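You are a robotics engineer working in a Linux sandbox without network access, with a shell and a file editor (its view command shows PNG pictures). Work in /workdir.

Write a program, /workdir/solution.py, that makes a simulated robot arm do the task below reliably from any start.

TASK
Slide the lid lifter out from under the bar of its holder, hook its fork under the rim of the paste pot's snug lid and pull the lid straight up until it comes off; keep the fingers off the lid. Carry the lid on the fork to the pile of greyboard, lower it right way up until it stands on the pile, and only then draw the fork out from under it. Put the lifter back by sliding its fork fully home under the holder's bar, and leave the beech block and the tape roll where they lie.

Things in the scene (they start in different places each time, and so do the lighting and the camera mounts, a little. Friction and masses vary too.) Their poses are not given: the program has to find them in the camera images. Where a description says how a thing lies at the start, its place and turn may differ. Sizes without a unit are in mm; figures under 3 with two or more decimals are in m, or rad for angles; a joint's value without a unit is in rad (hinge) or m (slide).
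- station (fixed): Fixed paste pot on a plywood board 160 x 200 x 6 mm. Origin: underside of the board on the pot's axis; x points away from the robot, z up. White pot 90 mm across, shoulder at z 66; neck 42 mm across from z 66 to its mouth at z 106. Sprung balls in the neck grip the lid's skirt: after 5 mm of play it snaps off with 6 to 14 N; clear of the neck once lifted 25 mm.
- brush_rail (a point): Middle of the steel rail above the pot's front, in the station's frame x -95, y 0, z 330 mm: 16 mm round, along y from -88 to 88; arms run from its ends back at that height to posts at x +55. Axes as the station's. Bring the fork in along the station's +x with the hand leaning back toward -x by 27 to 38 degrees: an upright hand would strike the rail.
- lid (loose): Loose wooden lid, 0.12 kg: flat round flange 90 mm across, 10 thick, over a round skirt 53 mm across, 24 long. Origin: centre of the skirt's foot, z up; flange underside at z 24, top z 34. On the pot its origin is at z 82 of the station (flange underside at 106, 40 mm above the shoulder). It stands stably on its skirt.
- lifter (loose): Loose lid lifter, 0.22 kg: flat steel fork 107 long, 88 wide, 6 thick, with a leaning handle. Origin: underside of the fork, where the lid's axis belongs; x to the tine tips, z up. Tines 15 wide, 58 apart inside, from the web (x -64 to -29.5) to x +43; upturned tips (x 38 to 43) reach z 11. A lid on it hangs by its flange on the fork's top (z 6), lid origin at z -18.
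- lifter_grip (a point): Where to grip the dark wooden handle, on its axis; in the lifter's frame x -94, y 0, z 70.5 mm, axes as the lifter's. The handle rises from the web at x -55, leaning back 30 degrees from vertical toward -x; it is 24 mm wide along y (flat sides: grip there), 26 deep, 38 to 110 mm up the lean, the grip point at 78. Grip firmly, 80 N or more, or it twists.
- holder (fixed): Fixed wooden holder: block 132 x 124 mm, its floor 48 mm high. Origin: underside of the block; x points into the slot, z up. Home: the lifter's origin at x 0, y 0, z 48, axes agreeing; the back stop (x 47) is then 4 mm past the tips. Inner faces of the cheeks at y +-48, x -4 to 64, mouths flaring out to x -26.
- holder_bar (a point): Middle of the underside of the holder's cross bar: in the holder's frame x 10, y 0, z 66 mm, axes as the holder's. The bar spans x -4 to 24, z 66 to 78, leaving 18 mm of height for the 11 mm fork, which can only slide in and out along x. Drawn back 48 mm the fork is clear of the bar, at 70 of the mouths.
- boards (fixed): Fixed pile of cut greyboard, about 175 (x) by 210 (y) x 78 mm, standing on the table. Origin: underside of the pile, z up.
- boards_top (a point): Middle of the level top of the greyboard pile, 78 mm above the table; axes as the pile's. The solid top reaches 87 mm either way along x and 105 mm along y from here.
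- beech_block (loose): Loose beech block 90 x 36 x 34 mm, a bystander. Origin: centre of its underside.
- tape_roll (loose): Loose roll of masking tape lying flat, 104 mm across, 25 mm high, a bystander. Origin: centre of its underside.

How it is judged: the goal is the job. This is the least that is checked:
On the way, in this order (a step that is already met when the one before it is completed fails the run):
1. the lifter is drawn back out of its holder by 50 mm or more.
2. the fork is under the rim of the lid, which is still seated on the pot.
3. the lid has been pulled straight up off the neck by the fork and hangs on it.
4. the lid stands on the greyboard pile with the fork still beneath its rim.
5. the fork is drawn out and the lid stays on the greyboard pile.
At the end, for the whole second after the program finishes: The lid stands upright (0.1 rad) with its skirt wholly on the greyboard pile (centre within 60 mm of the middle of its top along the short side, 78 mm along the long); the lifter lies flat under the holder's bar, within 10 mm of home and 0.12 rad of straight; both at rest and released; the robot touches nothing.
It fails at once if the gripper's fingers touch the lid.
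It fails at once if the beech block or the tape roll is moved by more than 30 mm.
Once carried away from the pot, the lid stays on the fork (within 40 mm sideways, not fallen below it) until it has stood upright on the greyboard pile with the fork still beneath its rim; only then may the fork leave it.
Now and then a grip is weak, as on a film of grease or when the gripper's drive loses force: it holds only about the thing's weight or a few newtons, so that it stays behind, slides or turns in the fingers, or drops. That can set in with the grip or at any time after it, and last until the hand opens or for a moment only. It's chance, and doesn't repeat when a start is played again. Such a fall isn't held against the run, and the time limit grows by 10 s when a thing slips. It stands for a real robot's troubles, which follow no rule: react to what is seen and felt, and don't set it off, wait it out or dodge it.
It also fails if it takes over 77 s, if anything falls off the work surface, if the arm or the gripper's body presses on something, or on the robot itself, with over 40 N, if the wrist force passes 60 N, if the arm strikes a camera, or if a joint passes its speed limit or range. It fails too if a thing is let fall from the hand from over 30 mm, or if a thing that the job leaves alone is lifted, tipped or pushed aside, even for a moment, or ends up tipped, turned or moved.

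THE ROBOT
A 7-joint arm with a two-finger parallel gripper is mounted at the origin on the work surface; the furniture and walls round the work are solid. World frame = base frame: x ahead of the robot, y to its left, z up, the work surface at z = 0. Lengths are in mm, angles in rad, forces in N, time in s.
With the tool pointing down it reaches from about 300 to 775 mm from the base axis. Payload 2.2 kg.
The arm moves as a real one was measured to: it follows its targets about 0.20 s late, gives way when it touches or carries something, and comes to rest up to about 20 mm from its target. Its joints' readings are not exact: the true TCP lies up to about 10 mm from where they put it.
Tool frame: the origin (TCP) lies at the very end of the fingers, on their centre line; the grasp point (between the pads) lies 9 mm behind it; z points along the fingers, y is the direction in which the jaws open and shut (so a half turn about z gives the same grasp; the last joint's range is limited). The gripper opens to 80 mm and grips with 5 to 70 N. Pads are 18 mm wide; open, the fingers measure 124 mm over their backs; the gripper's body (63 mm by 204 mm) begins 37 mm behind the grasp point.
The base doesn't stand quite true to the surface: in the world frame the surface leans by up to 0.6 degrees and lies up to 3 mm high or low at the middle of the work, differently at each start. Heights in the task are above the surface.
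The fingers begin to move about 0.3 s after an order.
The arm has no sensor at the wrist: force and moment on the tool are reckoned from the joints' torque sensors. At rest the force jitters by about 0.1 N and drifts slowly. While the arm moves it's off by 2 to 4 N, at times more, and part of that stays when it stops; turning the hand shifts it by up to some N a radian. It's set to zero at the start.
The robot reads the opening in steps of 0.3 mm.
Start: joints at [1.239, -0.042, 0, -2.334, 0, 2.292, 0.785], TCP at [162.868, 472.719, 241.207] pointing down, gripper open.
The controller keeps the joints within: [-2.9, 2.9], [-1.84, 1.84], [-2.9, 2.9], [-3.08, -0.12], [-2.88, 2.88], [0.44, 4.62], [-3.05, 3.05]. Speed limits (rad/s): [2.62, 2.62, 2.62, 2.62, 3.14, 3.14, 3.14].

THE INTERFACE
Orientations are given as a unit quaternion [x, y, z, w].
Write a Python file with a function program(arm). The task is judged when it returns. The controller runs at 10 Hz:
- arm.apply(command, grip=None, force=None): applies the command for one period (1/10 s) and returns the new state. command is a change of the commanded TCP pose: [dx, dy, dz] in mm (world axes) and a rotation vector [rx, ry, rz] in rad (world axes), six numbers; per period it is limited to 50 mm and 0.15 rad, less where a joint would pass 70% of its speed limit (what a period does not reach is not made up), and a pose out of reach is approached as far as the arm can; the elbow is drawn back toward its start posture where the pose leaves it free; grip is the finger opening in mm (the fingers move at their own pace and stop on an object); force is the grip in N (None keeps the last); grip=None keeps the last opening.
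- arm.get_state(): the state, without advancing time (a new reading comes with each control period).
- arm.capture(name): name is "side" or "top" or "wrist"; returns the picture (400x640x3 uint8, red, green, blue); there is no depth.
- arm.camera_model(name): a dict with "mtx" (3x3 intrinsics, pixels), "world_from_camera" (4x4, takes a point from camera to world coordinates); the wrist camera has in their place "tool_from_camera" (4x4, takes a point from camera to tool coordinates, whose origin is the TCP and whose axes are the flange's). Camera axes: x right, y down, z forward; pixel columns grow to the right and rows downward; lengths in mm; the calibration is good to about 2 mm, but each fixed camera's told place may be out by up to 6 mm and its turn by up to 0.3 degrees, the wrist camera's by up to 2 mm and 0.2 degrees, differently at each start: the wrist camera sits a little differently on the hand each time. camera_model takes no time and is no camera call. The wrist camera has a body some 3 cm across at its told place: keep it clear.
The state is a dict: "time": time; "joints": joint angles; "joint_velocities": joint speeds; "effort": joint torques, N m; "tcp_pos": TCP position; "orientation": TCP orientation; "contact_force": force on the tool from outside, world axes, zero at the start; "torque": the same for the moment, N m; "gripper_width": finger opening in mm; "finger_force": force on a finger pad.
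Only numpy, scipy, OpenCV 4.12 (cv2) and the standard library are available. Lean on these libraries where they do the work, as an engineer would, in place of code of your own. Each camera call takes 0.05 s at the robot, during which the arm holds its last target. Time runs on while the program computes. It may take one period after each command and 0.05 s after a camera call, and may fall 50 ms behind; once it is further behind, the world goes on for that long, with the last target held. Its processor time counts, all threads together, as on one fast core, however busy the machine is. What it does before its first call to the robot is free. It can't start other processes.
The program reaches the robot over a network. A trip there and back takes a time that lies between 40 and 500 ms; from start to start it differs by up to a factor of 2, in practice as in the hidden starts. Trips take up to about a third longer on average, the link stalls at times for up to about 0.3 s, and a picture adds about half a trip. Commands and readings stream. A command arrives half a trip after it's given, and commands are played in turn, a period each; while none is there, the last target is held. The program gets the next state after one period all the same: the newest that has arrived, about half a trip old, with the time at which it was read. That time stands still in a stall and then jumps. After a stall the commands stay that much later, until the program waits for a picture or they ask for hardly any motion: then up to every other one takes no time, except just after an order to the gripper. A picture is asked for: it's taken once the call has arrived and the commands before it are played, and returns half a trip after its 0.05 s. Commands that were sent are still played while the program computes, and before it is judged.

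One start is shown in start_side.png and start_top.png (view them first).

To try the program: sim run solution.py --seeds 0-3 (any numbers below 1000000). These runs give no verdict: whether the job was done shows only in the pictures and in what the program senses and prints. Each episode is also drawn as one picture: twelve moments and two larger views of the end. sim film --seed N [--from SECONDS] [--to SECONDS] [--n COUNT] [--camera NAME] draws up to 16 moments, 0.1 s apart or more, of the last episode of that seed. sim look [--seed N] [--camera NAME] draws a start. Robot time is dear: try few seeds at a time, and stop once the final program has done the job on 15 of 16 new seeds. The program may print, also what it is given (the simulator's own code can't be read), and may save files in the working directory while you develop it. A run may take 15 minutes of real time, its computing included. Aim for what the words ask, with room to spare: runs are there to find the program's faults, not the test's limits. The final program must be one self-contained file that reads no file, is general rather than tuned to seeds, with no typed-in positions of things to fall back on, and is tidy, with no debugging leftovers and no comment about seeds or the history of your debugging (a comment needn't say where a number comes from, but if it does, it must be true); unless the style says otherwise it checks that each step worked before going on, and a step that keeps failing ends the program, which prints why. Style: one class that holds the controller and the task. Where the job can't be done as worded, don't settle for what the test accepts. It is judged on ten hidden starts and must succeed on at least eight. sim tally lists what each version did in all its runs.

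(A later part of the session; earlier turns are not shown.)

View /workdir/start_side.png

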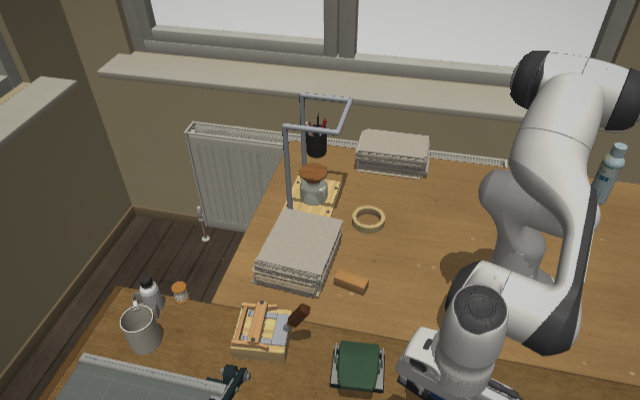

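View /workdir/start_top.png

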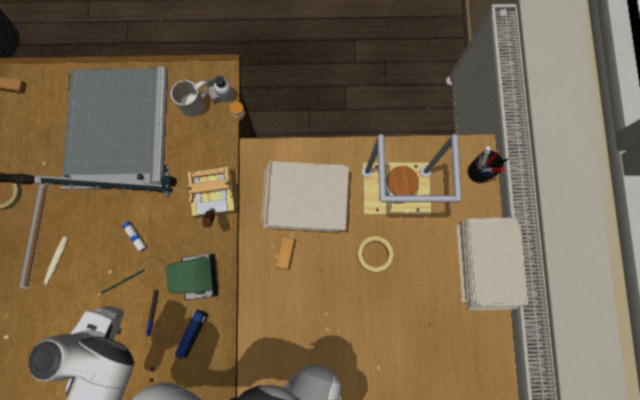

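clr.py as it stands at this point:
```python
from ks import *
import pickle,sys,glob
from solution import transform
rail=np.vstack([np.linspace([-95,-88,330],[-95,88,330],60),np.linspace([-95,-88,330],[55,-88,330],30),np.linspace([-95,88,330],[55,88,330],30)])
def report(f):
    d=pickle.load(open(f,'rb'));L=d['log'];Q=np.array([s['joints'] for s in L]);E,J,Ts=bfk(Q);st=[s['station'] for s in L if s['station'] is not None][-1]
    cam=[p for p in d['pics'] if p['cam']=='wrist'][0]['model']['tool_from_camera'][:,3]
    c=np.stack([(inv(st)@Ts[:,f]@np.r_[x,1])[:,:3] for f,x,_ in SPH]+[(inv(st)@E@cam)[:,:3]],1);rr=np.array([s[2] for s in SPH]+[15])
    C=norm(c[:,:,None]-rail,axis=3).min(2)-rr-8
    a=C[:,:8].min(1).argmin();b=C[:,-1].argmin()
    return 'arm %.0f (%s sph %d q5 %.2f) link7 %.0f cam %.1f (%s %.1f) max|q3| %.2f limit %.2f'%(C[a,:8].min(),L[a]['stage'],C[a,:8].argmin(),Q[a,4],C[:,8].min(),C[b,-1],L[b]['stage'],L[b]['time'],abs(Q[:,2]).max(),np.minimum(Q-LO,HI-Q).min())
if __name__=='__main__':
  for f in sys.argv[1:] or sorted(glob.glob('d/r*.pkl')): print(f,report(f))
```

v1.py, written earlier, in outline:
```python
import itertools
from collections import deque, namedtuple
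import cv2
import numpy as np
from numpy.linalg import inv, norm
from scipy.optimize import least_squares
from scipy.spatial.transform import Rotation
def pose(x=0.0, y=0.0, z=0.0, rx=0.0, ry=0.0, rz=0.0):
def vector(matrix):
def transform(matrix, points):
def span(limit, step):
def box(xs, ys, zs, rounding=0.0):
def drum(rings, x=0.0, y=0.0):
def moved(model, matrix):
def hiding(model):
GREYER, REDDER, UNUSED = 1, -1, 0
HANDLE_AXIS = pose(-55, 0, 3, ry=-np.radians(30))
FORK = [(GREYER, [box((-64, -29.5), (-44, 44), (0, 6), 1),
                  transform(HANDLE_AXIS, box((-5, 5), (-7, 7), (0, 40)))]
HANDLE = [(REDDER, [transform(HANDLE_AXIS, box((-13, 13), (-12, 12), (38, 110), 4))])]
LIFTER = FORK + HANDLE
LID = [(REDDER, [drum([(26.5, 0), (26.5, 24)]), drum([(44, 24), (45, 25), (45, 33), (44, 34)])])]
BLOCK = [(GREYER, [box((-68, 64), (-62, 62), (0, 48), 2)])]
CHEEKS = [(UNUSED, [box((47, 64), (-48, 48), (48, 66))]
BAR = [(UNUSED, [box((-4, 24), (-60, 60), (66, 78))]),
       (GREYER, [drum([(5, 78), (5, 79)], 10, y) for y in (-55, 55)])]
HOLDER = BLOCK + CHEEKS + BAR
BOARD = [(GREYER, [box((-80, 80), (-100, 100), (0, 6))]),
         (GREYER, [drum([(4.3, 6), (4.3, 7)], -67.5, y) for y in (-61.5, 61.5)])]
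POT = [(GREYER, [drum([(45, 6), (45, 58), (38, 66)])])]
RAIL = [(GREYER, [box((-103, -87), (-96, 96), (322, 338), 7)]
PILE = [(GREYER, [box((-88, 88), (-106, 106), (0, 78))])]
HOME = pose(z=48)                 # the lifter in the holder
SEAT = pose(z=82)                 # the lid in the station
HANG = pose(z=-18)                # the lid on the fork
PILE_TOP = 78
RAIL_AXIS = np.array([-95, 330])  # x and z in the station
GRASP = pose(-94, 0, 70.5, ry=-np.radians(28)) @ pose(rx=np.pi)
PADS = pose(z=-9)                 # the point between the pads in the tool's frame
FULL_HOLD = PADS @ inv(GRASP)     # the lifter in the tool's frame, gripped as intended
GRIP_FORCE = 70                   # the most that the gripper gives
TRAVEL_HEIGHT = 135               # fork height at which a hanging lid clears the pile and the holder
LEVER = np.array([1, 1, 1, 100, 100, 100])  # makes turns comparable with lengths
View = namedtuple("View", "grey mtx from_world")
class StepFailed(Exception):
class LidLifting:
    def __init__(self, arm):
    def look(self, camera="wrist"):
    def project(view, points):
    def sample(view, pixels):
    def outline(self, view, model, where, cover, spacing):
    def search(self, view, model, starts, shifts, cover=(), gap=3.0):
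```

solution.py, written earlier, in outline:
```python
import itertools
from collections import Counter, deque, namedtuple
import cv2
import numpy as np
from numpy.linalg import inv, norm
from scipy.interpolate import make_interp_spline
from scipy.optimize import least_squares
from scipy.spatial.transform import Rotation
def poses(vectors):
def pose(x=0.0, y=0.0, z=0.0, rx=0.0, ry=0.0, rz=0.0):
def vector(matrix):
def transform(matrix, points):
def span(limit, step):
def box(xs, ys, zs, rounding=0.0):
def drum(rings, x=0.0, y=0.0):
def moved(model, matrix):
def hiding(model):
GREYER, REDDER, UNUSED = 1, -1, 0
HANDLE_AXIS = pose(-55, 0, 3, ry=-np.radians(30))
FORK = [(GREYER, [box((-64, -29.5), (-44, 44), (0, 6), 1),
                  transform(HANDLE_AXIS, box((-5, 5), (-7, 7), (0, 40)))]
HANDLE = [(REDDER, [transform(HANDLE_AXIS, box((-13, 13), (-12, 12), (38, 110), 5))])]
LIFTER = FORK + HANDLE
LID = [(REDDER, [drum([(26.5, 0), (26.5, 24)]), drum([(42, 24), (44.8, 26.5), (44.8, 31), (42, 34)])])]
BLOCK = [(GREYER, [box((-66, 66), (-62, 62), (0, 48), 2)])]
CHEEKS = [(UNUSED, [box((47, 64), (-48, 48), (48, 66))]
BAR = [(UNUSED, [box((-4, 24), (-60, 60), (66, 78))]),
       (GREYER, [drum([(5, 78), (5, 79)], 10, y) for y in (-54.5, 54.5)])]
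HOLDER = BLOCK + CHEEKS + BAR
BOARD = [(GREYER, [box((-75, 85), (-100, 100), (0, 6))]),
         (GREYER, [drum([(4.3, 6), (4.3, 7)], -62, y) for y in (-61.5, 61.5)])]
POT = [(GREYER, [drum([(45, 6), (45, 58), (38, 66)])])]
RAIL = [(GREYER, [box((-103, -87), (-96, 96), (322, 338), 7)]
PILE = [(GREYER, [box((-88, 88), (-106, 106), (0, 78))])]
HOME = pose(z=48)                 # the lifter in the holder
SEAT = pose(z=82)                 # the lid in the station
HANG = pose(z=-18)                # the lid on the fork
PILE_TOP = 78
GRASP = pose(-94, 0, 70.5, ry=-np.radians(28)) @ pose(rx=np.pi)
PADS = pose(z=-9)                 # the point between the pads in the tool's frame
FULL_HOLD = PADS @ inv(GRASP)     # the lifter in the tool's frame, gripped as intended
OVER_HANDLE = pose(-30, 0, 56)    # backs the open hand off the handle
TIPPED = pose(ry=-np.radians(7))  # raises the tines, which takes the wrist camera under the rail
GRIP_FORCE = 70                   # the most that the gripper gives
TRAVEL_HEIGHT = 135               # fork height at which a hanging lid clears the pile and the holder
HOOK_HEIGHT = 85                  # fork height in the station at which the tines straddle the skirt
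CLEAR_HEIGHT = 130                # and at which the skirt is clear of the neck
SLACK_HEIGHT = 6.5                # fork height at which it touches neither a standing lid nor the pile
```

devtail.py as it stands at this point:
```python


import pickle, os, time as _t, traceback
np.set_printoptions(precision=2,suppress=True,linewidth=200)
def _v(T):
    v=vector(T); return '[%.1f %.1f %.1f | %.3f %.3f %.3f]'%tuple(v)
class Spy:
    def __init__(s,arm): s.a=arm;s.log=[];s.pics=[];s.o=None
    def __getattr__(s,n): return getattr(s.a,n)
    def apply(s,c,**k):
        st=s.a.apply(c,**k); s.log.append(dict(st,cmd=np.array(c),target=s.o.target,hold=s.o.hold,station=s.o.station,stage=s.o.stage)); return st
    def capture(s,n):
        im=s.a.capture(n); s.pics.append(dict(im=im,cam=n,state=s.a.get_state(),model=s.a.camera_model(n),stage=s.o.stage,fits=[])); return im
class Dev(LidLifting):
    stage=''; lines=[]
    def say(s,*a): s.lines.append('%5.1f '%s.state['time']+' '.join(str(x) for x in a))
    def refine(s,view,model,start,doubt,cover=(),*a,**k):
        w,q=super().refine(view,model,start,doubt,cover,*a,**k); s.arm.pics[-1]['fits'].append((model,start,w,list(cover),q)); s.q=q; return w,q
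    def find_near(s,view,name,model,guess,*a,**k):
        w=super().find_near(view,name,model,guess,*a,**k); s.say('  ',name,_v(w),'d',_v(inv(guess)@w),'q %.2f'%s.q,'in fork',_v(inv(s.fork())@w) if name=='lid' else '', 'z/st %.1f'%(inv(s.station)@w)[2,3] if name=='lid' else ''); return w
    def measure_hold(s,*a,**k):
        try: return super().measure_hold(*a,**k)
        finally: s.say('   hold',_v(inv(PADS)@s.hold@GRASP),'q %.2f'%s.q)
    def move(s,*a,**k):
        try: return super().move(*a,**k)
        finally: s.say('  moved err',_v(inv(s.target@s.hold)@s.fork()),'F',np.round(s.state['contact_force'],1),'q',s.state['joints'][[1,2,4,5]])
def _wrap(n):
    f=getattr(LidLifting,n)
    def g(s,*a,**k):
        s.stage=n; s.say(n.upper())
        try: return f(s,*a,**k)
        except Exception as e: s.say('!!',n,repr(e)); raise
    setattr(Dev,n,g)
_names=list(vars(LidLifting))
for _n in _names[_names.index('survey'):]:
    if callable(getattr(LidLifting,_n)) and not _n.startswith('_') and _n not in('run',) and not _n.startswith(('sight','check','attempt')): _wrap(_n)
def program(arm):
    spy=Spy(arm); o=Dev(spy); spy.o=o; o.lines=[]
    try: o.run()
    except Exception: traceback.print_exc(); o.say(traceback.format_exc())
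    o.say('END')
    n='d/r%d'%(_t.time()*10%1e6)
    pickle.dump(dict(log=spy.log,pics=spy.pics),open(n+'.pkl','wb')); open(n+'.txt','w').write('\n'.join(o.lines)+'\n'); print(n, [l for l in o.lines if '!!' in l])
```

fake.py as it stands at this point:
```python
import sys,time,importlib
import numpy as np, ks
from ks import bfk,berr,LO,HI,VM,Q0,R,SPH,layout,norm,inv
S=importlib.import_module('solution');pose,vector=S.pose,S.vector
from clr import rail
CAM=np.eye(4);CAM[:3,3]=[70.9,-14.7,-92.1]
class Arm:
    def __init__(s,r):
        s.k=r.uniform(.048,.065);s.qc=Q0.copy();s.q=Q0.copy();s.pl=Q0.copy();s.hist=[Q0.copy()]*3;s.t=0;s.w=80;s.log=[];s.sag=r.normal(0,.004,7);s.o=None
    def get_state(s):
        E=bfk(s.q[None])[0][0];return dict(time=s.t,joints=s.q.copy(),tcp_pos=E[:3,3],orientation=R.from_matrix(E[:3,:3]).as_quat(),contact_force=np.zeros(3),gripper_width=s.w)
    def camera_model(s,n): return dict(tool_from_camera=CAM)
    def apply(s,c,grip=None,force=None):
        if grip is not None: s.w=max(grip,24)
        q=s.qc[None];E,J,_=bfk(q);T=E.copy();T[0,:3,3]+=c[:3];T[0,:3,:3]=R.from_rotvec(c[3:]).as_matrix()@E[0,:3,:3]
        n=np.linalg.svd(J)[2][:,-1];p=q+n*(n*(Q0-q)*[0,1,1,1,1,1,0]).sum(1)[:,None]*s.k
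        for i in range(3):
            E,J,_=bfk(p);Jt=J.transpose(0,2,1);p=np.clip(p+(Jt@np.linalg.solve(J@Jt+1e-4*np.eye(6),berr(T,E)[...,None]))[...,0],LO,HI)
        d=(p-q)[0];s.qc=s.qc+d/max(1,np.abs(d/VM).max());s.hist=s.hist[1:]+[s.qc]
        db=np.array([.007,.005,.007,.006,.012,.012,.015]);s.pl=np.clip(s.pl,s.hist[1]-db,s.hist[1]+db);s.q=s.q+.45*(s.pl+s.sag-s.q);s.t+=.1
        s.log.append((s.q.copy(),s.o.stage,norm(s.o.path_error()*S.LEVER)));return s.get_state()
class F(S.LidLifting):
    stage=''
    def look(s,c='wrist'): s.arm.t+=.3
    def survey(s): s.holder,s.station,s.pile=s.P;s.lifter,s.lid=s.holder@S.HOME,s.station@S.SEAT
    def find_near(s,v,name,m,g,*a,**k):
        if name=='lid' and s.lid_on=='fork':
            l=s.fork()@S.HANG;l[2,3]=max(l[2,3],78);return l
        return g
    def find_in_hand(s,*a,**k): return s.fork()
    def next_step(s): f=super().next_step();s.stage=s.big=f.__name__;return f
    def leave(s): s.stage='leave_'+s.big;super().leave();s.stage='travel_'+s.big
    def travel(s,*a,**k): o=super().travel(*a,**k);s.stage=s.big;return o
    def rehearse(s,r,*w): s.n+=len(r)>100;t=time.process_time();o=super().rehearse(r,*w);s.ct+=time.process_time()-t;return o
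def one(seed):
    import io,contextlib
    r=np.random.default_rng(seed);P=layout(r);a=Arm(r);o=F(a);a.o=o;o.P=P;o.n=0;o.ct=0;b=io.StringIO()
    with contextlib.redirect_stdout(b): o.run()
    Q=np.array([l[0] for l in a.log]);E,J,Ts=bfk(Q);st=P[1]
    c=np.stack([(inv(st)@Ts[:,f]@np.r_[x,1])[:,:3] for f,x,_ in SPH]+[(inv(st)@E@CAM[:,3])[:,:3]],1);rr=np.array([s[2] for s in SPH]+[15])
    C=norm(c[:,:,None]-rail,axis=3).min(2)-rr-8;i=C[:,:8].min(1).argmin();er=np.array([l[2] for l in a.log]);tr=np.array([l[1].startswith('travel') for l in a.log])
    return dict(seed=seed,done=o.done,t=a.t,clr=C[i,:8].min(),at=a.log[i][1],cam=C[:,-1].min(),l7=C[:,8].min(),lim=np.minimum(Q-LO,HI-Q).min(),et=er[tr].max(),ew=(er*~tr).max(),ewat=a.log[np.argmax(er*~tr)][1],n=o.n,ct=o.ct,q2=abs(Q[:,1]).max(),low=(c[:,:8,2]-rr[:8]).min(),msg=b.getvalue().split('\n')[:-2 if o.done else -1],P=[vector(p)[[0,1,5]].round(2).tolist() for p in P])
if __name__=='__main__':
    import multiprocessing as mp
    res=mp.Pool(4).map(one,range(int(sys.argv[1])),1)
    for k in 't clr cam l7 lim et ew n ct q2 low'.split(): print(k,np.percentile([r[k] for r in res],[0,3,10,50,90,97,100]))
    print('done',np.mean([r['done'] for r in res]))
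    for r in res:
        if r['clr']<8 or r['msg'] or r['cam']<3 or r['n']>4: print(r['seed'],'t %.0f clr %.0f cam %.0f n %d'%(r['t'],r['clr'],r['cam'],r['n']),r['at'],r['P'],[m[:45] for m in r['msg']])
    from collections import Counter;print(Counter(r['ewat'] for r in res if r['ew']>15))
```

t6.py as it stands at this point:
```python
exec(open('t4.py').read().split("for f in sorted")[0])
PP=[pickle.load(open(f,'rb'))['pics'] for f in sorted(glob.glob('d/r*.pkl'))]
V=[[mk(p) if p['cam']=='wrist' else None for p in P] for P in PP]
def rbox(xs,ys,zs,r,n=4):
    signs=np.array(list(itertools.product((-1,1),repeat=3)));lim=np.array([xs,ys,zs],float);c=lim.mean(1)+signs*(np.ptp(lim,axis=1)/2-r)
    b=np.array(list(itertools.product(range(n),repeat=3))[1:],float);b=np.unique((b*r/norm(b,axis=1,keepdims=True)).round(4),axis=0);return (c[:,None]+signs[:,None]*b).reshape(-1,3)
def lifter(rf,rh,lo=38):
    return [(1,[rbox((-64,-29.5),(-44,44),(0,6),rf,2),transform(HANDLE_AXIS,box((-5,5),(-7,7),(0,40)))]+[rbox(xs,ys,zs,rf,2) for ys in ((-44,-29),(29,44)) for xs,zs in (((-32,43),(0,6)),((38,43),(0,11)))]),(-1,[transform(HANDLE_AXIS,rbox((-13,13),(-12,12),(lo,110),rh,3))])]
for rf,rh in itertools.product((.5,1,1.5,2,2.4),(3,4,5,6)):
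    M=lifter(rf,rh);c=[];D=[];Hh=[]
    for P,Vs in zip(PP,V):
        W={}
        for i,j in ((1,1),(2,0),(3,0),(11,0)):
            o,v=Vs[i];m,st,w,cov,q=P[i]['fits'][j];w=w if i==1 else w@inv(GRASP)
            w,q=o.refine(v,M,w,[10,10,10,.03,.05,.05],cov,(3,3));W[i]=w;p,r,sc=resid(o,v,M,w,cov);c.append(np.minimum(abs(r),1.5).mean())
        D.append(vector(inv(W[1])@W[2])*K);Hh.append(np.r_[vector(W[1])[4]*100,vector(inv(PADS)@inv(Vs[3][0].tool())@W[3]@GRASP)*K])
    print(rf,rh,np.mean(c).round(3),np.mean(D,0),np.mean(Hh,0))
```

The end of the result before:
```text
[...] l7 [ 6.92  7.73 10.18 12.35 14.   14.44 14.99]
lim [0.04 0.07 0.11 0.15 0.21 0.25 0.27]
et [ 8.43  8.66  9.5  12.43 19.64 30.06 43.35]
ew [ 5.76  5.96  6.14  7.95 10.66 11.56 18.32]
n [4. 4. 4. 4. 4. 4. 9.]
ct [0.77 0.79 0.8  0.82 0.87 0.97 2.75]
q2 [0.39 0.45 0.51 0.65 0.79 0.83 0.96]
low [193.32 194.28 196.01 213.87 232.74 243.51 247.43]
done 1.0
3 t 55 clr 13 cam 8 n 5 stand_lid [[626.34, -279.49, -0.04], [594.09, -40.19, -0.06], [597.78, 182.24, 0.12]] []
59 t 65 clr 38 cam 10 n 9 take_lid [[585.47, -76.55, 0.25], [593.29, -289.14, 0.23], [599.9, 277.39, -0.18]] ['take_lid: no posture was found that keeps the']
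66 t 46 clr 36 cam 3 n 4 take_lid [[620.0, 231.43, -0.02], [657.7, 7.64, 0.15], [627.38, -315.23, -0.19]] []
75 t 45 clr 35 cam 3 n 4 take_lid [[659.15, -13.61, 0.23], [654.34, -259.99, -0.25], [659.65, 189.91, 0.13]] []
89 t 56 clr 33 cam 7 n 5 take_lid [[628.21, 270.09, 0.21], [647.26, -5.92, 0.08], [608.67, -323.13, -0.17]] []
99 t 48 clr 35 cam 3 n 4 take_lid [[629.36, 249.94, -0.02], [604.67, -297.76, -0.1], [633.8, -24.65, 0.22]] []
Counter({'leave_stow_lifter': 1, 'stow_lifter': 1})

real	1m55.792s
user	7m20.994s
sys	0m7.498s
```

```bash
cd /workdir; mkdir -p old; mv d/r* old/; python3 - <<'E'
s=open('devtail.py').read()
a=s.index("    def measure_hold");b=s.index("    def move")
s=s[:a]+'''    def find_in_hand(s,*a,**k):
        w=super().find_in_hand(*a,**k); s.say('   hold',_v(inv(PADS)@inv(s.tool())@w@GRASP),'q %.2f'%s.q); return w
    def rehearse(s,p,*a):
        g,c=super().rehearse(p,*a)
        if not a: s.say('   rehearse',len(p),'gap %.0f cost %.0f'%(g[c.argmin()],c.min()))
        return g,c
'''+s[b:]
s=s[:s.index("def _wrap")]+'''def _wrap(n):
    f=getattr(LidLifting,n)
    def g(s,*a,**k):
        s.stage=n; s.say(n.upper())
        try: return f(s,*a,**k)
        except Exception as e: s.say('!!',n,repr(e)); raise
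    g.__name__=n; setattr(Dev,n,g)
for _n in 'survey pick_up hook_lid pull_lid stand_lid stow_lifter park_lifter find_dropped_lifter'.split(): _wrap(_n)
def program(arm):
    n='d/r%d'%(_t.time()*10%1e6); print(n,flush=True)
    spy=Spy(arm); o=Dev(spy); spy.o=o; o.lines=[]; spy.f=open(n+'.raw','wb',buffering=0); o.f=open(n+'.txt','w',buffering=1)
    try: o.run()
    except Exception: traceback.print_exc(); o.say(traceback.format_exc())
    o.say('END',o.done)
'''
s=s.replace("s.lines.append('%5.1f '%s.state['time']+' '.join(str(x) for x in a))","s.f.write('%5.1f '%s.state['time']+' '.join(str(x) for x in a)+'\\n')")
s=s.replace("s.log.append(dict(st,cmd=np.array(c),target=s.o.target,hold=s.o.hold,station=s.o.station,stage=s.o.stage))","s.put('log',dict(st,cmd=np.array(c),target=s.o.target,hold=s.o.hold,station=s.o.station,stage=s.o.stage))")
s=s.replace("s.pics.append(dict(im","s.put('pics',dict(im").replace("s.arm.pics[-1]['fits'].append((model,start,w,list(cover),q))","s.arm.put('fit',(model,start,w,list(cover),q))")
s=s.replace("    def apply(s,c,**k):\n","    def put(s,k,v): s.f.write(pickle.dumps((k,v)))\n    def apply(s,c,**k):\n        k=s.meddle(k)\n").replace("    def capture(s,n):","    def meddle(s,k): return k\n    def capture(s,n):")
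open('devtail.py','w').write(s)
E
cat > post.py <<'E'
import glob,pickle,os
from clr import report
for f in sorted(glob.glob('d/r*.raw')):
    d=dict(log=[],pics=[]);h=open(f,'rb')
    while 1:
        try: k,v=pickle.load(h)
        except Exception: break
        (d['pics'][-1]['fits'] if k=='fit' else d[k]).append(v)
    pickle.dump(d,open(f[:-3]+'pkl','wb'));os.remove(f);print(f[:-4],report(f[:-3]+'pkl'))
E
cat > go.sh <<'E'
cat solution.py devtail.py $2 > dev.py; sim run dev.py --seeds $1 | grep -v drawn; python3 post.py
E
sh go.sh 3-5; for f in $(ls -t d/r*.txt|head -3); do echo $f; cat $f; done
```

```text
seed 3: stopped at 77.00 s: out of time (77.0 s, 3.51 s of it while the program computed)
  peaks (forces smoothed over 0.04 s; joint_speed as a share of its limit): {'wrist_N': 16.07, 'joint_speed': 0.7}
  printed:
    d/r215894
    stand_lid: the lifter has moved in the fingers; trying again.
    stand_lid: the lifter has moved in the fingers; trying again.
seed 4: ran (55.88 s, 2.2 s of it while the program computed)
  peaks (forces smoothed over 0.04 s; joint_speed as a share of its limit): {'wrist_N': 18.19, 'joint_speed': 0.68}
  printed:
    d/r215894
    The lid stands on the pile and the lifter is home.
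seed 5: ran (62.58 s, 5.4 s of it while the program computed)
  peaks (forces smoothed over 0.04 s; joint_speed as a share of its limit): {'wrist_N': 8.7, 'joint_speed': 0.45}
  printed:
    d/r215894
    stand_lid: the lifter has moved in the fingers; trying again.
    stand_lid: the lifter has moved in the fingers; trying again.
    park_lifter: the lifter has left the fingers; trying again.
    find_dropped_lifter: the dropped lifter is not seen where it should be; trying again.
    find_dropped_lifter: the dropped lifter is not seen where it should be; trying again.
    Gave up at find_dropped_lifter: the dropped lifter is not seen where it should be.
3 run
d/r215894.txt
  0.0 SURVEY
  0.2 PICK_UP
  0.2    rehearse 128 gap 137 cost 29   6.8   moved err [0.8 -2.8 1.5 | 0.003 0.001 -0.007] F [ 3.4  5.6 -0.8] q [ 0.08 -0.65 -0.31  3.23]
  6.8    rehearse 1 gap 142 cost 16
  8.6    holder [634.9 -286.3 -1.2 | -0.000 -0.002 -0.205] d [7.2 4.7 -1.2 | -0.000 -0.002 0.028] q 0.88 in fork  
  8.6    lifter [633.5 -284.9 49.6 | -0.003 -0.027 -0.216] d [-1.7 1.1 2.7 | 0.001 -0.027 0.017] q 1.00 in fork  
  8.6    holder [635.3 -286.1 -1.2 | -0.001 -0.004 -0.198] d [0.4 0.3 -0.1 | -0.000 -0.002 0.007] q 0.88 in   7.8   11.5   moved err [3.3 -2.9 -1.6 | 0.000 -0.004 -0.003] F [-1.7 -2.3 -1.4] q [-0.47 -2.76  0.03  3.26 1 12.9    hold [-2.3 -0.0 -4.4 | 0.004 -0.006 -0.016] q 0.93
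 12.9 HOOK_ 12. 14.9   moved err [14.5 2.7 -29.6 | 0.014 -0.022 -0.002] F [-0.9 -2.8 -4.4] q [-0.32 -2.35  0.3   3.29]
 14.9    rehearse 128 gap 15.4   mo 1 20.1   moved err [-1.2 -2.2 3.2 | -0.003 0.010 -0.013] F [-0.5 -1.  -2.5] q [-0.37 -0.76 -0.04  3.12]
 20.1    rehearse 1 gap 34 cost 40
 20.3    hold [-1.3 -0.2 -5.1 | 0.004 -0.016 -0.014] q 0.91
 20.3    pot [582.0 -71.8 -0.6 | 0.002 -0.011 0.049] d [4.2 2.6 0.6 | 0.001 -0.011 0.007] q 0.72 in fork  
 22.2   moved err [-1.5 -0.0 1.3 | 0.002 -0.001 -0.000] F [-0.1 -2.8 -3. ] q [-0.28 -1.66  0.15  3.33]
 22.5    lid [576.3 -73.0 84.7 | 0.001 -0.011 0.046] d [-4.8 -0.7 3.4 | -0.000 -0.000 -0.003] q 1.00 in fork [52.8 0.1 -0.4 | -0.001 -0.000 -0.128] z/st 85.4
 22.5    hold [-1.4 -0.2 -4.4 | 0.003 -0.022 -0.016] q 0.84
 24.9   moved err [1.4 -0.8 -0.2 | -0.002 -0.005 -0.003] F [-1.2 -1.5 -3.3] q [-0.28 -1.99  0.33  3.3 ]
 25.1    lid [576.2 -73.0 84.4 | 0.001 -0.013 0.048] d [-0.2 -0.0 -0.4 | -0.001 -0.002 -0.001] q 1.00 in fork [-1.9 0.7 -3.0 | 0.000 0.002 -0.123] z/st 81.6
 25.1    hold [-2.4 0.1 -3.5 | 0.006 -0.007 -0.016] q 0.99
 25.1 PULL_LID
 26.5   moved err [-2.0 1.9 -8.9 | 0.008 0.005 0.019] F [  3.5  -1.2 -11.2] q [-0.21 -1.66  0.33  3.17]
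 27.2    lid [578.2 -74.2 105.8 | -0.006 -0.006 0.180] d [2.8 -1.5 4.2 | -0.000 0.001 -0.002] q 1.00 in fork [1.8 0.2 -17.8 | 0.004 0.004 0.005] z/st 103.4
 27.2    hold [-2.0 0.0 -4.2 | 0.004 -0.011 -0.019] q 0.96
 28.7   moved err [-0.2 -0.4 -1.2 | -0.007 0.006 -0.001] F [ 0.  -3.7 -5.5] q [-0.17 -1.38  0.33  3.13]
 28.9    lid [577.2 -72.9 113.3 | -0.006 -0.006 0.181] d [1.6 0.4 0.0 | 0.000 -0.000 0.008] q 1.00 in fork [1.7 0.9 -18.3 | 0.000 0.000 0.009] z/st 110.9
 28.9    hold [-1.9 -0.1 -4.3 | 0.002 -0.014 -0.020] q 0.96
 28.9 STAND_ 29. 31.4   moved err [23.8 0.7 -0.4 | -0.002 -0.047 0.003] F [ 0.6 -2.  -4.3] q [-0.39 -0.89  0.26  3.23]
 31.4    rehearse 128 gap 95 cost  33 36.8   moved err [-2.9 2.3 0.5 | -0.002 0.000 0.000] F [-0.9 -3.1 -4.8] q [-0.29  1.85 -0.14  2.87]
 36.8    rehearse 1 gap 156 cost 3
 37.2    lid [617.1 205.7 143.3 | -0.002 -0.000 -0.193] d [5.0 -2.3 -1.0 | 0.000 -0.001 0.002] q 1.00 in fork [2.4 0.5 -18.3 | 0.001 -0.002 0.001] z/st 140.0
 37.2    hold [-11.0 -0.2 14.6 | -0.012 -1.182 -0.019] q 0.53
 37.2 !! stand_lid Slipped('the lifter has moved in the fingers')
 37.2 PARK_LIFTER
 37.2    rehearse 128 gap 62 cost 11
 40.3   moved err [0.5 2.5 -0.5 | 0.031 -0.002 0.010] F [-0.3 -3.9 -6.1] q [ 0.04  0.91 -0.66  2.88]
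 40.3    rehearse 1 gap 61 cost 1
 40.6    hold [-2.7 0.2 -1.3 | 0.014 0.010 -0.008] q 0.59
 42.8   moved err [2.4 0.1 7.5 | -0.003 -0.003 -0.006] F [-0.1 -1.5 -3.5] q [ 0.27  0.25 -1.27  2.93]
 43.7   moved err [4.2 1.3 3.7 | -0.005 -0.014 0.003] F [-1.9 -2.7 -2.5] q [ 0.28  0.1  -1.29  2.97]
 46.4   moved err [3.8 0.9 -5.1 | 0.011 -0.008 0.004] F [ 1.1 -2.8 -0.9] q [ 0.08 -0.03 -0.93  2.97]
 46.4 PICK_UP
 46.7    lifter [619.3 208.2 83.3 | 0.005 -0.019 -0.016] d [4.3 2.0 6.4 | 0.005 -0.019 -0.015] q 0.50 in fork  
 49.3   moved err [-0.5 0.0 1.2 | -0.003 0.002 -0.001] F [-0.2 -2.8 -1. ] q [ 0.26 -0.17 -1.12  3.02]
 50.6    hold [-1.1 -0.1 0.5 | 0.006 0.003 0.012] q 0.42
 50.6 STAND_LID
 51.0    lid [617.6 206.0 83.4 | 0.010 -0.028 -0.021] d [-2.4 -2.9 9.9 | 0.000 -0.001 -0.003] q 1.00 in fork [-2.4 -2.9 -0.2 | 0.001 -0.000 -0.004] z/st 80.1
 51.0    hold [-1.1 -0.1 0.5 | 0.006 0.004 0.012] q 0.75
 53.1   moved err [-0.7 -0.1 -2.4 | 0.004 0.001 0.002] F [-0.8 -2.9 -3.7] q [ 0.24 -0.24 -0.94  3.02]
 53.3    lid [620.4 208.9 85.4 | 0.005 -0.003 -0.033] d [3.5 3.0 7.8 | 0.001 -0.004 -0.017] q 1.00 in fork [3.3 2.9 -3.6 | 0.001 -0. 51.2   moved err [8.7 -0.1 -16.3 | 0.005 -0.023 -0.002] F [ 1.7 -1.4  0.4] q [ 0.11 -0.24 -0.08  3.15]
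 51.2 !! park_lifter Slipped('the lifter has left the fingers')
 51.2 FIND_DROPPED_LIFTER
 52.7   moved err [2.6 1.1 -2.3 | -0.000 -0.005 0.007] F [ 0.5 -1.2  0.2] q [ 0.06 -0.2  -0.14  3.08]
 54.4   moved err [-1.0 2.0 2.9 | 0.011 0.002 0.001] F [ 0.8 -0.8  3.6] q [-0.35 -0.09 -0.26  3.02]
 54.8 !! find_dropped_lifter StepFailed('the dropped lifter is not seen where it should be')
 54.8 FIND_DROPPED_LIFTER
 57.4   moved err [-5.6 -1.0 3.8 | 0.000 -0.001 0.002] F [ 1.4 -1.4  0.4] q [-0.39 -0.07 -0.27  3.01]
 57.5 !! find_dropped_lifter StepFailed('the dropped lifter is not seen where it should be')
 57.5 FIND_DROPPED_LIFTER
 60.1   moved err [-1.3 -0.7 -0.4 | -0.004 0.007 -0.000] F [ 1.9 -0.   1.4] q [-0.38 -0.06 -0.27  3.01]
 60.4 !! find_dropped_lifter StepFailed('the dropped lifter is not seen where it should be')
 60.4 END False
rr [1.4 10.2 -1.8 | 0.006 -0.001 0.010] F [-2.6  4.7 -4.2] q [-0.03 -0.18 -0.43  2.93]
 64.8    rehearse 1 gap 22 cost 18
 65.1    hold [-0.8 -0.1 -0.3 | 0.005 0.002 0.011] q 0.79
 67.0   moved err [-0.8 -20.5 12.4 | -0.007 -0.001 -0.016] F [ 0.4 -2.9 -3.6] q [ 0.2  -0.32 -0.9   3.15]
 68.0   moved err [4.3 -10.5 8.4 | -0.001 -0.010 -0.018] F [-0.9 -3.  -3.1] q [ 0.23 -0.42 -0.87  3.18]
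 70.7   moved err [2.8 3.0 -4.3 | -0.001 -0.007 0.011] F [ 0.  -1.7 -2.5] q [ 0.04 -0.74 -0.74  3.1 ]
 70.7 PICK_UP
 71.1    lifter [633.8 98.8 83.5 | 0.007 -0.027 -0.033] d [8.8 -10.3 6.6 | 0.007 -0.027 -0.033] q 0.52 in fork  
 73.1   moved err [0.5 0.0 0.8 | 0.004 0.002 -0.009] F [ 0.1 -3.8 -1.6] q [ 0.27 -0.57 -0.77  3.24]
 74.6    hold [-7.1 -0.1 -4.1 | 0.001 -0.002 0.004] q 0.85
 74.6 STOW_LIFTER
 75.8   moved err [1.2 1.3 -19.7 | -0.004 -0.010 -0.006] F [  1.9   5.7 -14.4] q [ 0.15 -0.74 -0.42  3.14]
 75.8    rehearse 128 gap 8 cost 184
 76.9   moved err [76.7 1.7 -13.2 | -0.005 0.002 0.002] F [ 0.7 -2.4 -4. ] q [-0.12 -0.59 -0.92  2.99]
Traceback (most recent call last):
  File "/workdir/post.py", line 9, in <module>
    pickle.dump(d,open(f[:-3]+'pkl','wb'));os.remove(f);print(f[:-4],report(f[:-3]+'pkl'))
                                                                     ~~~~~~^^^^^^^^^^^^^^
  File "/workdir/clr.py", line 7, in report
    cam=[p for p in d['pics'] if p['cam']=='wrist'][0]['model']['tool_from_camera'][:,3]
        ~~~~~~~~~~~~~~~~~~~~~~~~~~~~~~~~~~~~~~~~~~~^^^
IndexError: list index out of range
```

```bash
cd /workdir; rm -f d/r*; sed -i "s|n='d/r%d'%(_t.time()\*10%1e6)|n='d/r'+os.urandom(3).hex()|" devtail.py; sim film --seed 5 --from 30 --to 56 --n 12 --camera wrist; sim film --seed 5 --from 40 --to 56 --n 12 --camera side
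```

```text
picture: /workdir/pics/part_0_5.png
picture: /workdir/pics/part_1_5.png
```

View /workdir/pics/part_0_5.png

View /workdir/pics/part_1_5.png

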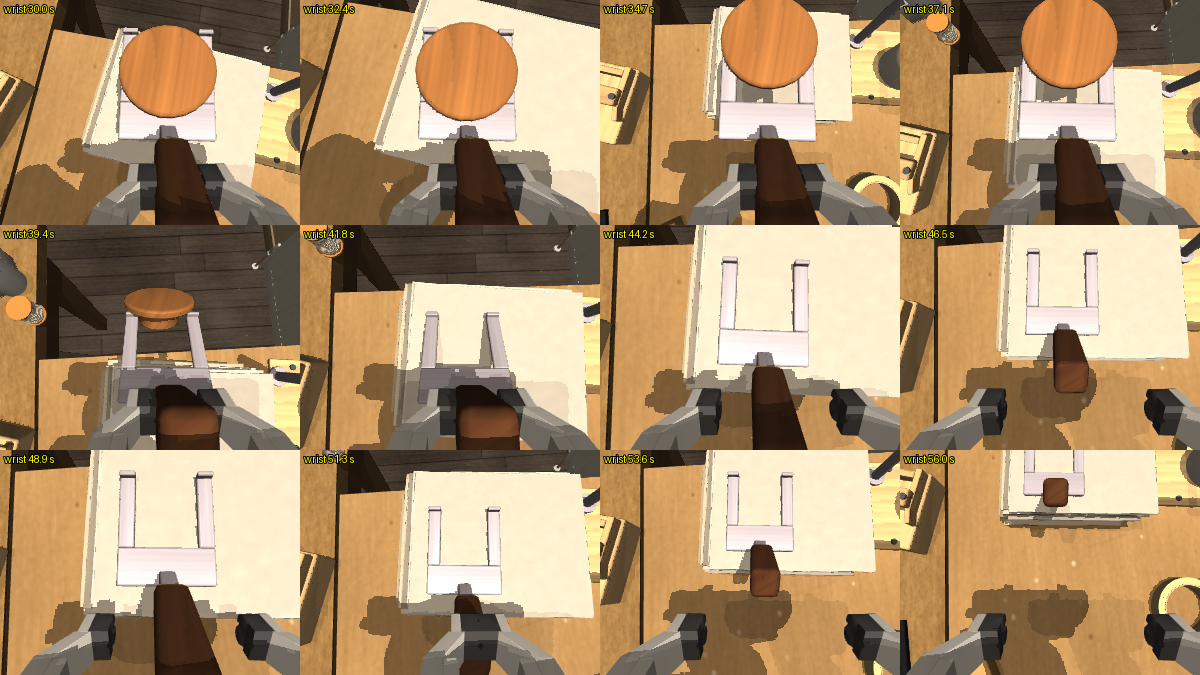

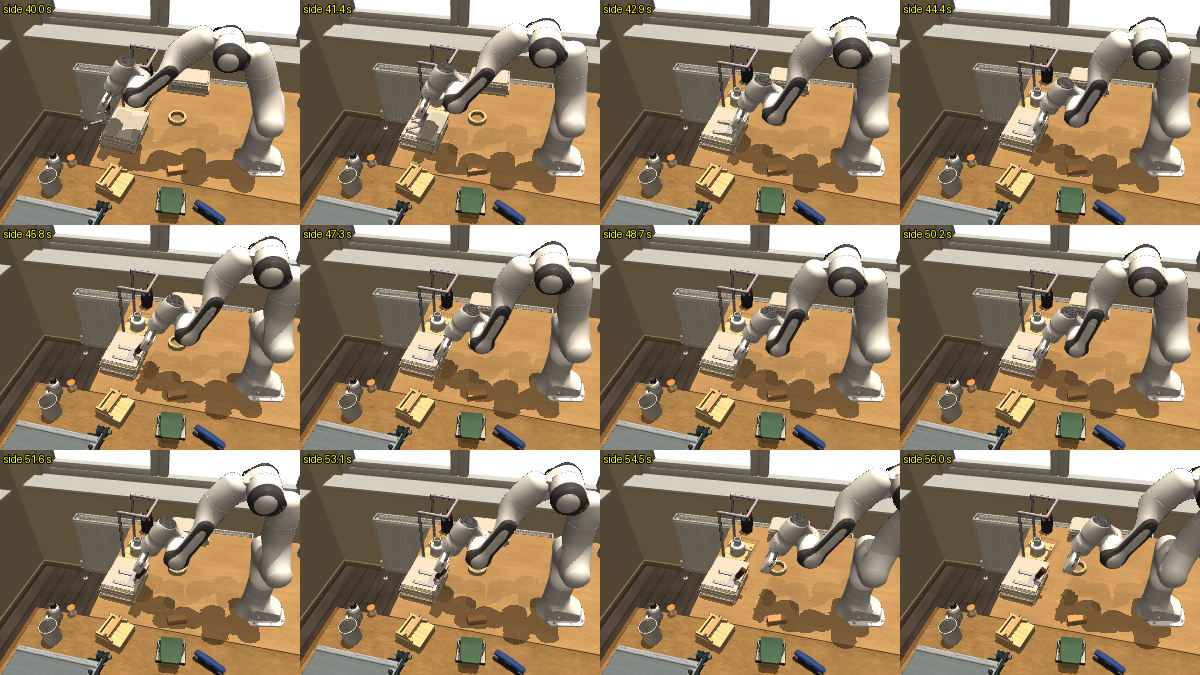

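```bash
cd /workdir; cat > t8.py <<'E'
src=open('t6.py').read().split("for rf,rh in")[0].replace("exec(open('t4.py').read().split(\"for f in sorted\")[0])","exec(open('t4.py').read().split('for f in sorted')[0].replace('from solution','from v1'))").replace("d/r*","old/r*")
exec(src)
def model(p):
    ax=pose(p['hx'],0,p['hz'],ry=-np.radians(p['lean']))
    return [(1,[rbox((p['rear'],p['web']),(-44,44),(0,6),p['rf'],2),transform(ax,box((-5,5),(-7,7),(0,40)))]+[rbox(xs,ys,zs,p['rf'],2) for ys in ((-44,-p['inn']),(p['inn'],44)) for xs,zs in (((-32,p['tip']),(0,6)),((38,p['tip']),(0,11)))]),(-1,[transform(ax,rbox((-p['hd'],p['hd']),(-p['hw'],p['hw']),(p['lo'],p['hi']),p['rh'],3))])]
def ev(p,show=False):
    M=model(p);c=[];D=[];Hh=[]
    for P,Vs in zip(PP,V):
        W={}
        for i,j in ((1,1),(2,0),(3,0),(11,0)):
            o,v=Vs[i];m,st,w,cov,q=P[i]['fits'][j];w=w if i==1 else w@inv(GRASP)
            v=View(cv2.undistort(v.grey,v.mtx,np.array([p['k1'],0,0,0])),v.mtx,v.from_world)
            w,q=o.refine(v,M,w,[10,10,10,.03,.05,.05],cov,(3,3));W[i]=w;pt,r,sc=resid(o,v,M,w,cov);c.append(np.minimum(abs(r),1.5).mean())
        D.append(vector(inv(W[1])@W[2])*K);Hh.append(np.r_[vector(W[1])[4]*100,vector(inv(PADS)@inv(Vs[3][0].tool())@W[3]@GRASP)*K])
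    if show: print(np.mean(c).round(3),np.mean(D,0),np.mean(Hh,0))
    return np.mean(c)
p=dict(k1=0,hx=-55,hz=3,lean=30,rear=-64,web=-29.5,rf=1.5,inn=29,tip=43,hd=13,hw=12,lo=38,hi=110,rh=5)
for k1 in (-.12,-.08,-.04,0,.04,.08): print(k1,end=' ');ev(dict(p,k1=k1),True)
for k,d in dict(hx=1,hz=1,lean=1,rear=.7,web=.7,inn=.5,tip=1,hd=.5,hw=.5,lo=1.5,hi=1.5).items():
    for sg in (-1,1): print(k,p[k]+sg*d,end=' ');ev({**p,k:p[k]+sg*d},True)
E
python3 t8.py
```

```text
-0.12 0.577 [-2.08 -0.74  1.14 -0.84  0.73 -1.61] [-2.05 -1.77 -0.65 -5.35 -1.18  0.87  0.66]
-0.08 0.553 [-1.99 -0.65  1.84  0.03 -1.49 -1.38] [-2.06 -0.75 -0.97 -4.96 -1.48 -0.54  0.5 ]
-0.04 0.512 [-1.99 -0.55  1.84 -0.19 -1.38 -1.14] [-2.06 -0.5  -1.14 -4.38 -1.62 -1.1   0.38]
0 0.48 [-2.07 -0.55  1.23 -0.44 -0.24 -1.17] [-2.13 -0.59 -1.07 -3.69 -1.48 -1.41  0.45]
0.04 0.482 [-2.08 -0.54  0.91 -0.49  0.63 -1.34] [-2.01 -0.79 -1.03 -2.92 -1.37 -1.6   0.53]
0.08 0.503 [-2.12 -0.5   1.01 -0.62  0.98 -1.38] [-1.95 -0.98 -0.96 -2.32 -1.25 -1.68  0.5 ]
hx -56 0.52 [-2.05 -0.56  1.67  0.2  -1.64 -1.14] [-0.69  0.77 -1.16 -4.15 -1.58 -2.74  0.44]
hx -54 0.485 [-2.08 -0.58  0.85 -0.69  0.15 -1.23] [-3.43 -2.37 -0.79 -3.11 -1.2   0.36  0.52]
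hz 2 0.472 [-1.99 -0.58  0.79 -0.35 -0.19 -1.13] [-2.06 -0.51 -0.85 -3.74 -1.24 -1.48  0.54]
hz 4 0.502 [-2.14 -0.53  1.61 -0.45 -0.22 -1.29] [-2.17 -0.69 -1.29 -3.63 -1.72 -1.33  0.36]
lean 29 0.464 [-2.05 -0.59  0.6  -0.8   0.93 -1.29] [-3.77 -1.9  -1.04 -3.23 -1.45 -0.11  0.46]
lean 31 0.511 [-2.04 -0.56  2.1  -0.02 -1.71 -1.17] [-0.36  0.57 -1.05 -4.09 -1.44 -2.53  0.52]
rear -64.7 0.545 [-2.12 -0.58  0.63 -0.72  0.53 -1.23] [-2.8  -1.04 -0.95 -3.01 -1.38 -0.8   0.5 ]
rear -63.3 0.565 [-1.96 -0.56  1.63 -0.09 -1.   -1.23] [-1.48 -0.27 -1.18 -4.18 -1.56 -1.82  0.44]
web -30.2 0.535 [-2.07 -0.56  0.89 -0.75  0.66 -1.3 ] [-2.41 -0.61 -1.09 -3.67 -1.47 -1.21  0.53]
web -28.8 0.581 [-2.04 -0.55  1.32 -0.34 -0.55 -1.16] [-2.01 -0.61 -1.08 -3.72 -1.52 -1.58  0.39]
inn 28.5 0.612 [-2.06 -0.55  1.3  -0.43 -0.26 -1.19] [-2.09 -0.62 -1.08 -3.69 -1.48 -1.38  0.5 ]
inn 29.5 0.425 [-2.05 -0.6   1.1  -0.46 -0.13 -1.26] [-2.16 -0.78 -0.98 -3.36 -1.45 -1.31  0.42]
tip 42 0.517 [-2.04 -0.61  1.47 -0.14 -0.93 -1.22] [-2.06 -0.74 -1.05 -3.69 -1.49 -1.14  0.3 ]
tip 44 0.478 [-2.08 -0.58  0.64 -0.83  1.02 -1.31] [-2.   -0.43 -1.13 -3.64 -1.56 -1.75  0.44]
hd 12.5 0.485 [-1.98 -0.59  0.44 -0.2  -0.09 -1.12] [-2.19  0.16 -1.13 -3.94 -1.54 -2.15  0.45]
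hd 13.5 0.51 [-2.14 -0.52  1.67 -0.6  -0.53 -1.27] [-1.94 -1.38 -1.01 -3.41 -1.41 -0.64  0.48]
hw 11.5 0.466 [-1.75 -0.65  0.14 -0.36 -0.07 -1.03] [-1.49 -0.39 -0.58 -3.87 -0.91 -1.56  0.73]
hw 12.5 0.545 [-2.21 -0.48  1.47 -0.83  0.47 -1.43] [-2.4  -0.72 -1.59 -3.53 -2.05 -1.34  0.23]
lo 36.5 0.474 [-2.08 -0.54  1.4  -0.31 -0.63 -1.13] [-2.18 -1.79 -0.6  -3.35 -0.96 -0.21  0.65]
lo 39.5 0.505 [-2.05 -0.57  0.92 -0.39 -0.46 -1.18] [-1.92  0.59 -1.55 -4.04 -2.01 -2.6   0.26]
hi 108.5 0.463 [-1.94 -0.63  0.16 -0.7   0.56 -1.2 ] [-2.91 -0.57 -1.05 -3.71 -1.46 -1.42  0.46]
hi 111.5 0.511 [-2.16 -0.51  2.25 -0.05 -1.03 -1.28] [-1.29 -0.57 -1.11 -3.7  -1.52 -1.43  0.42]
```

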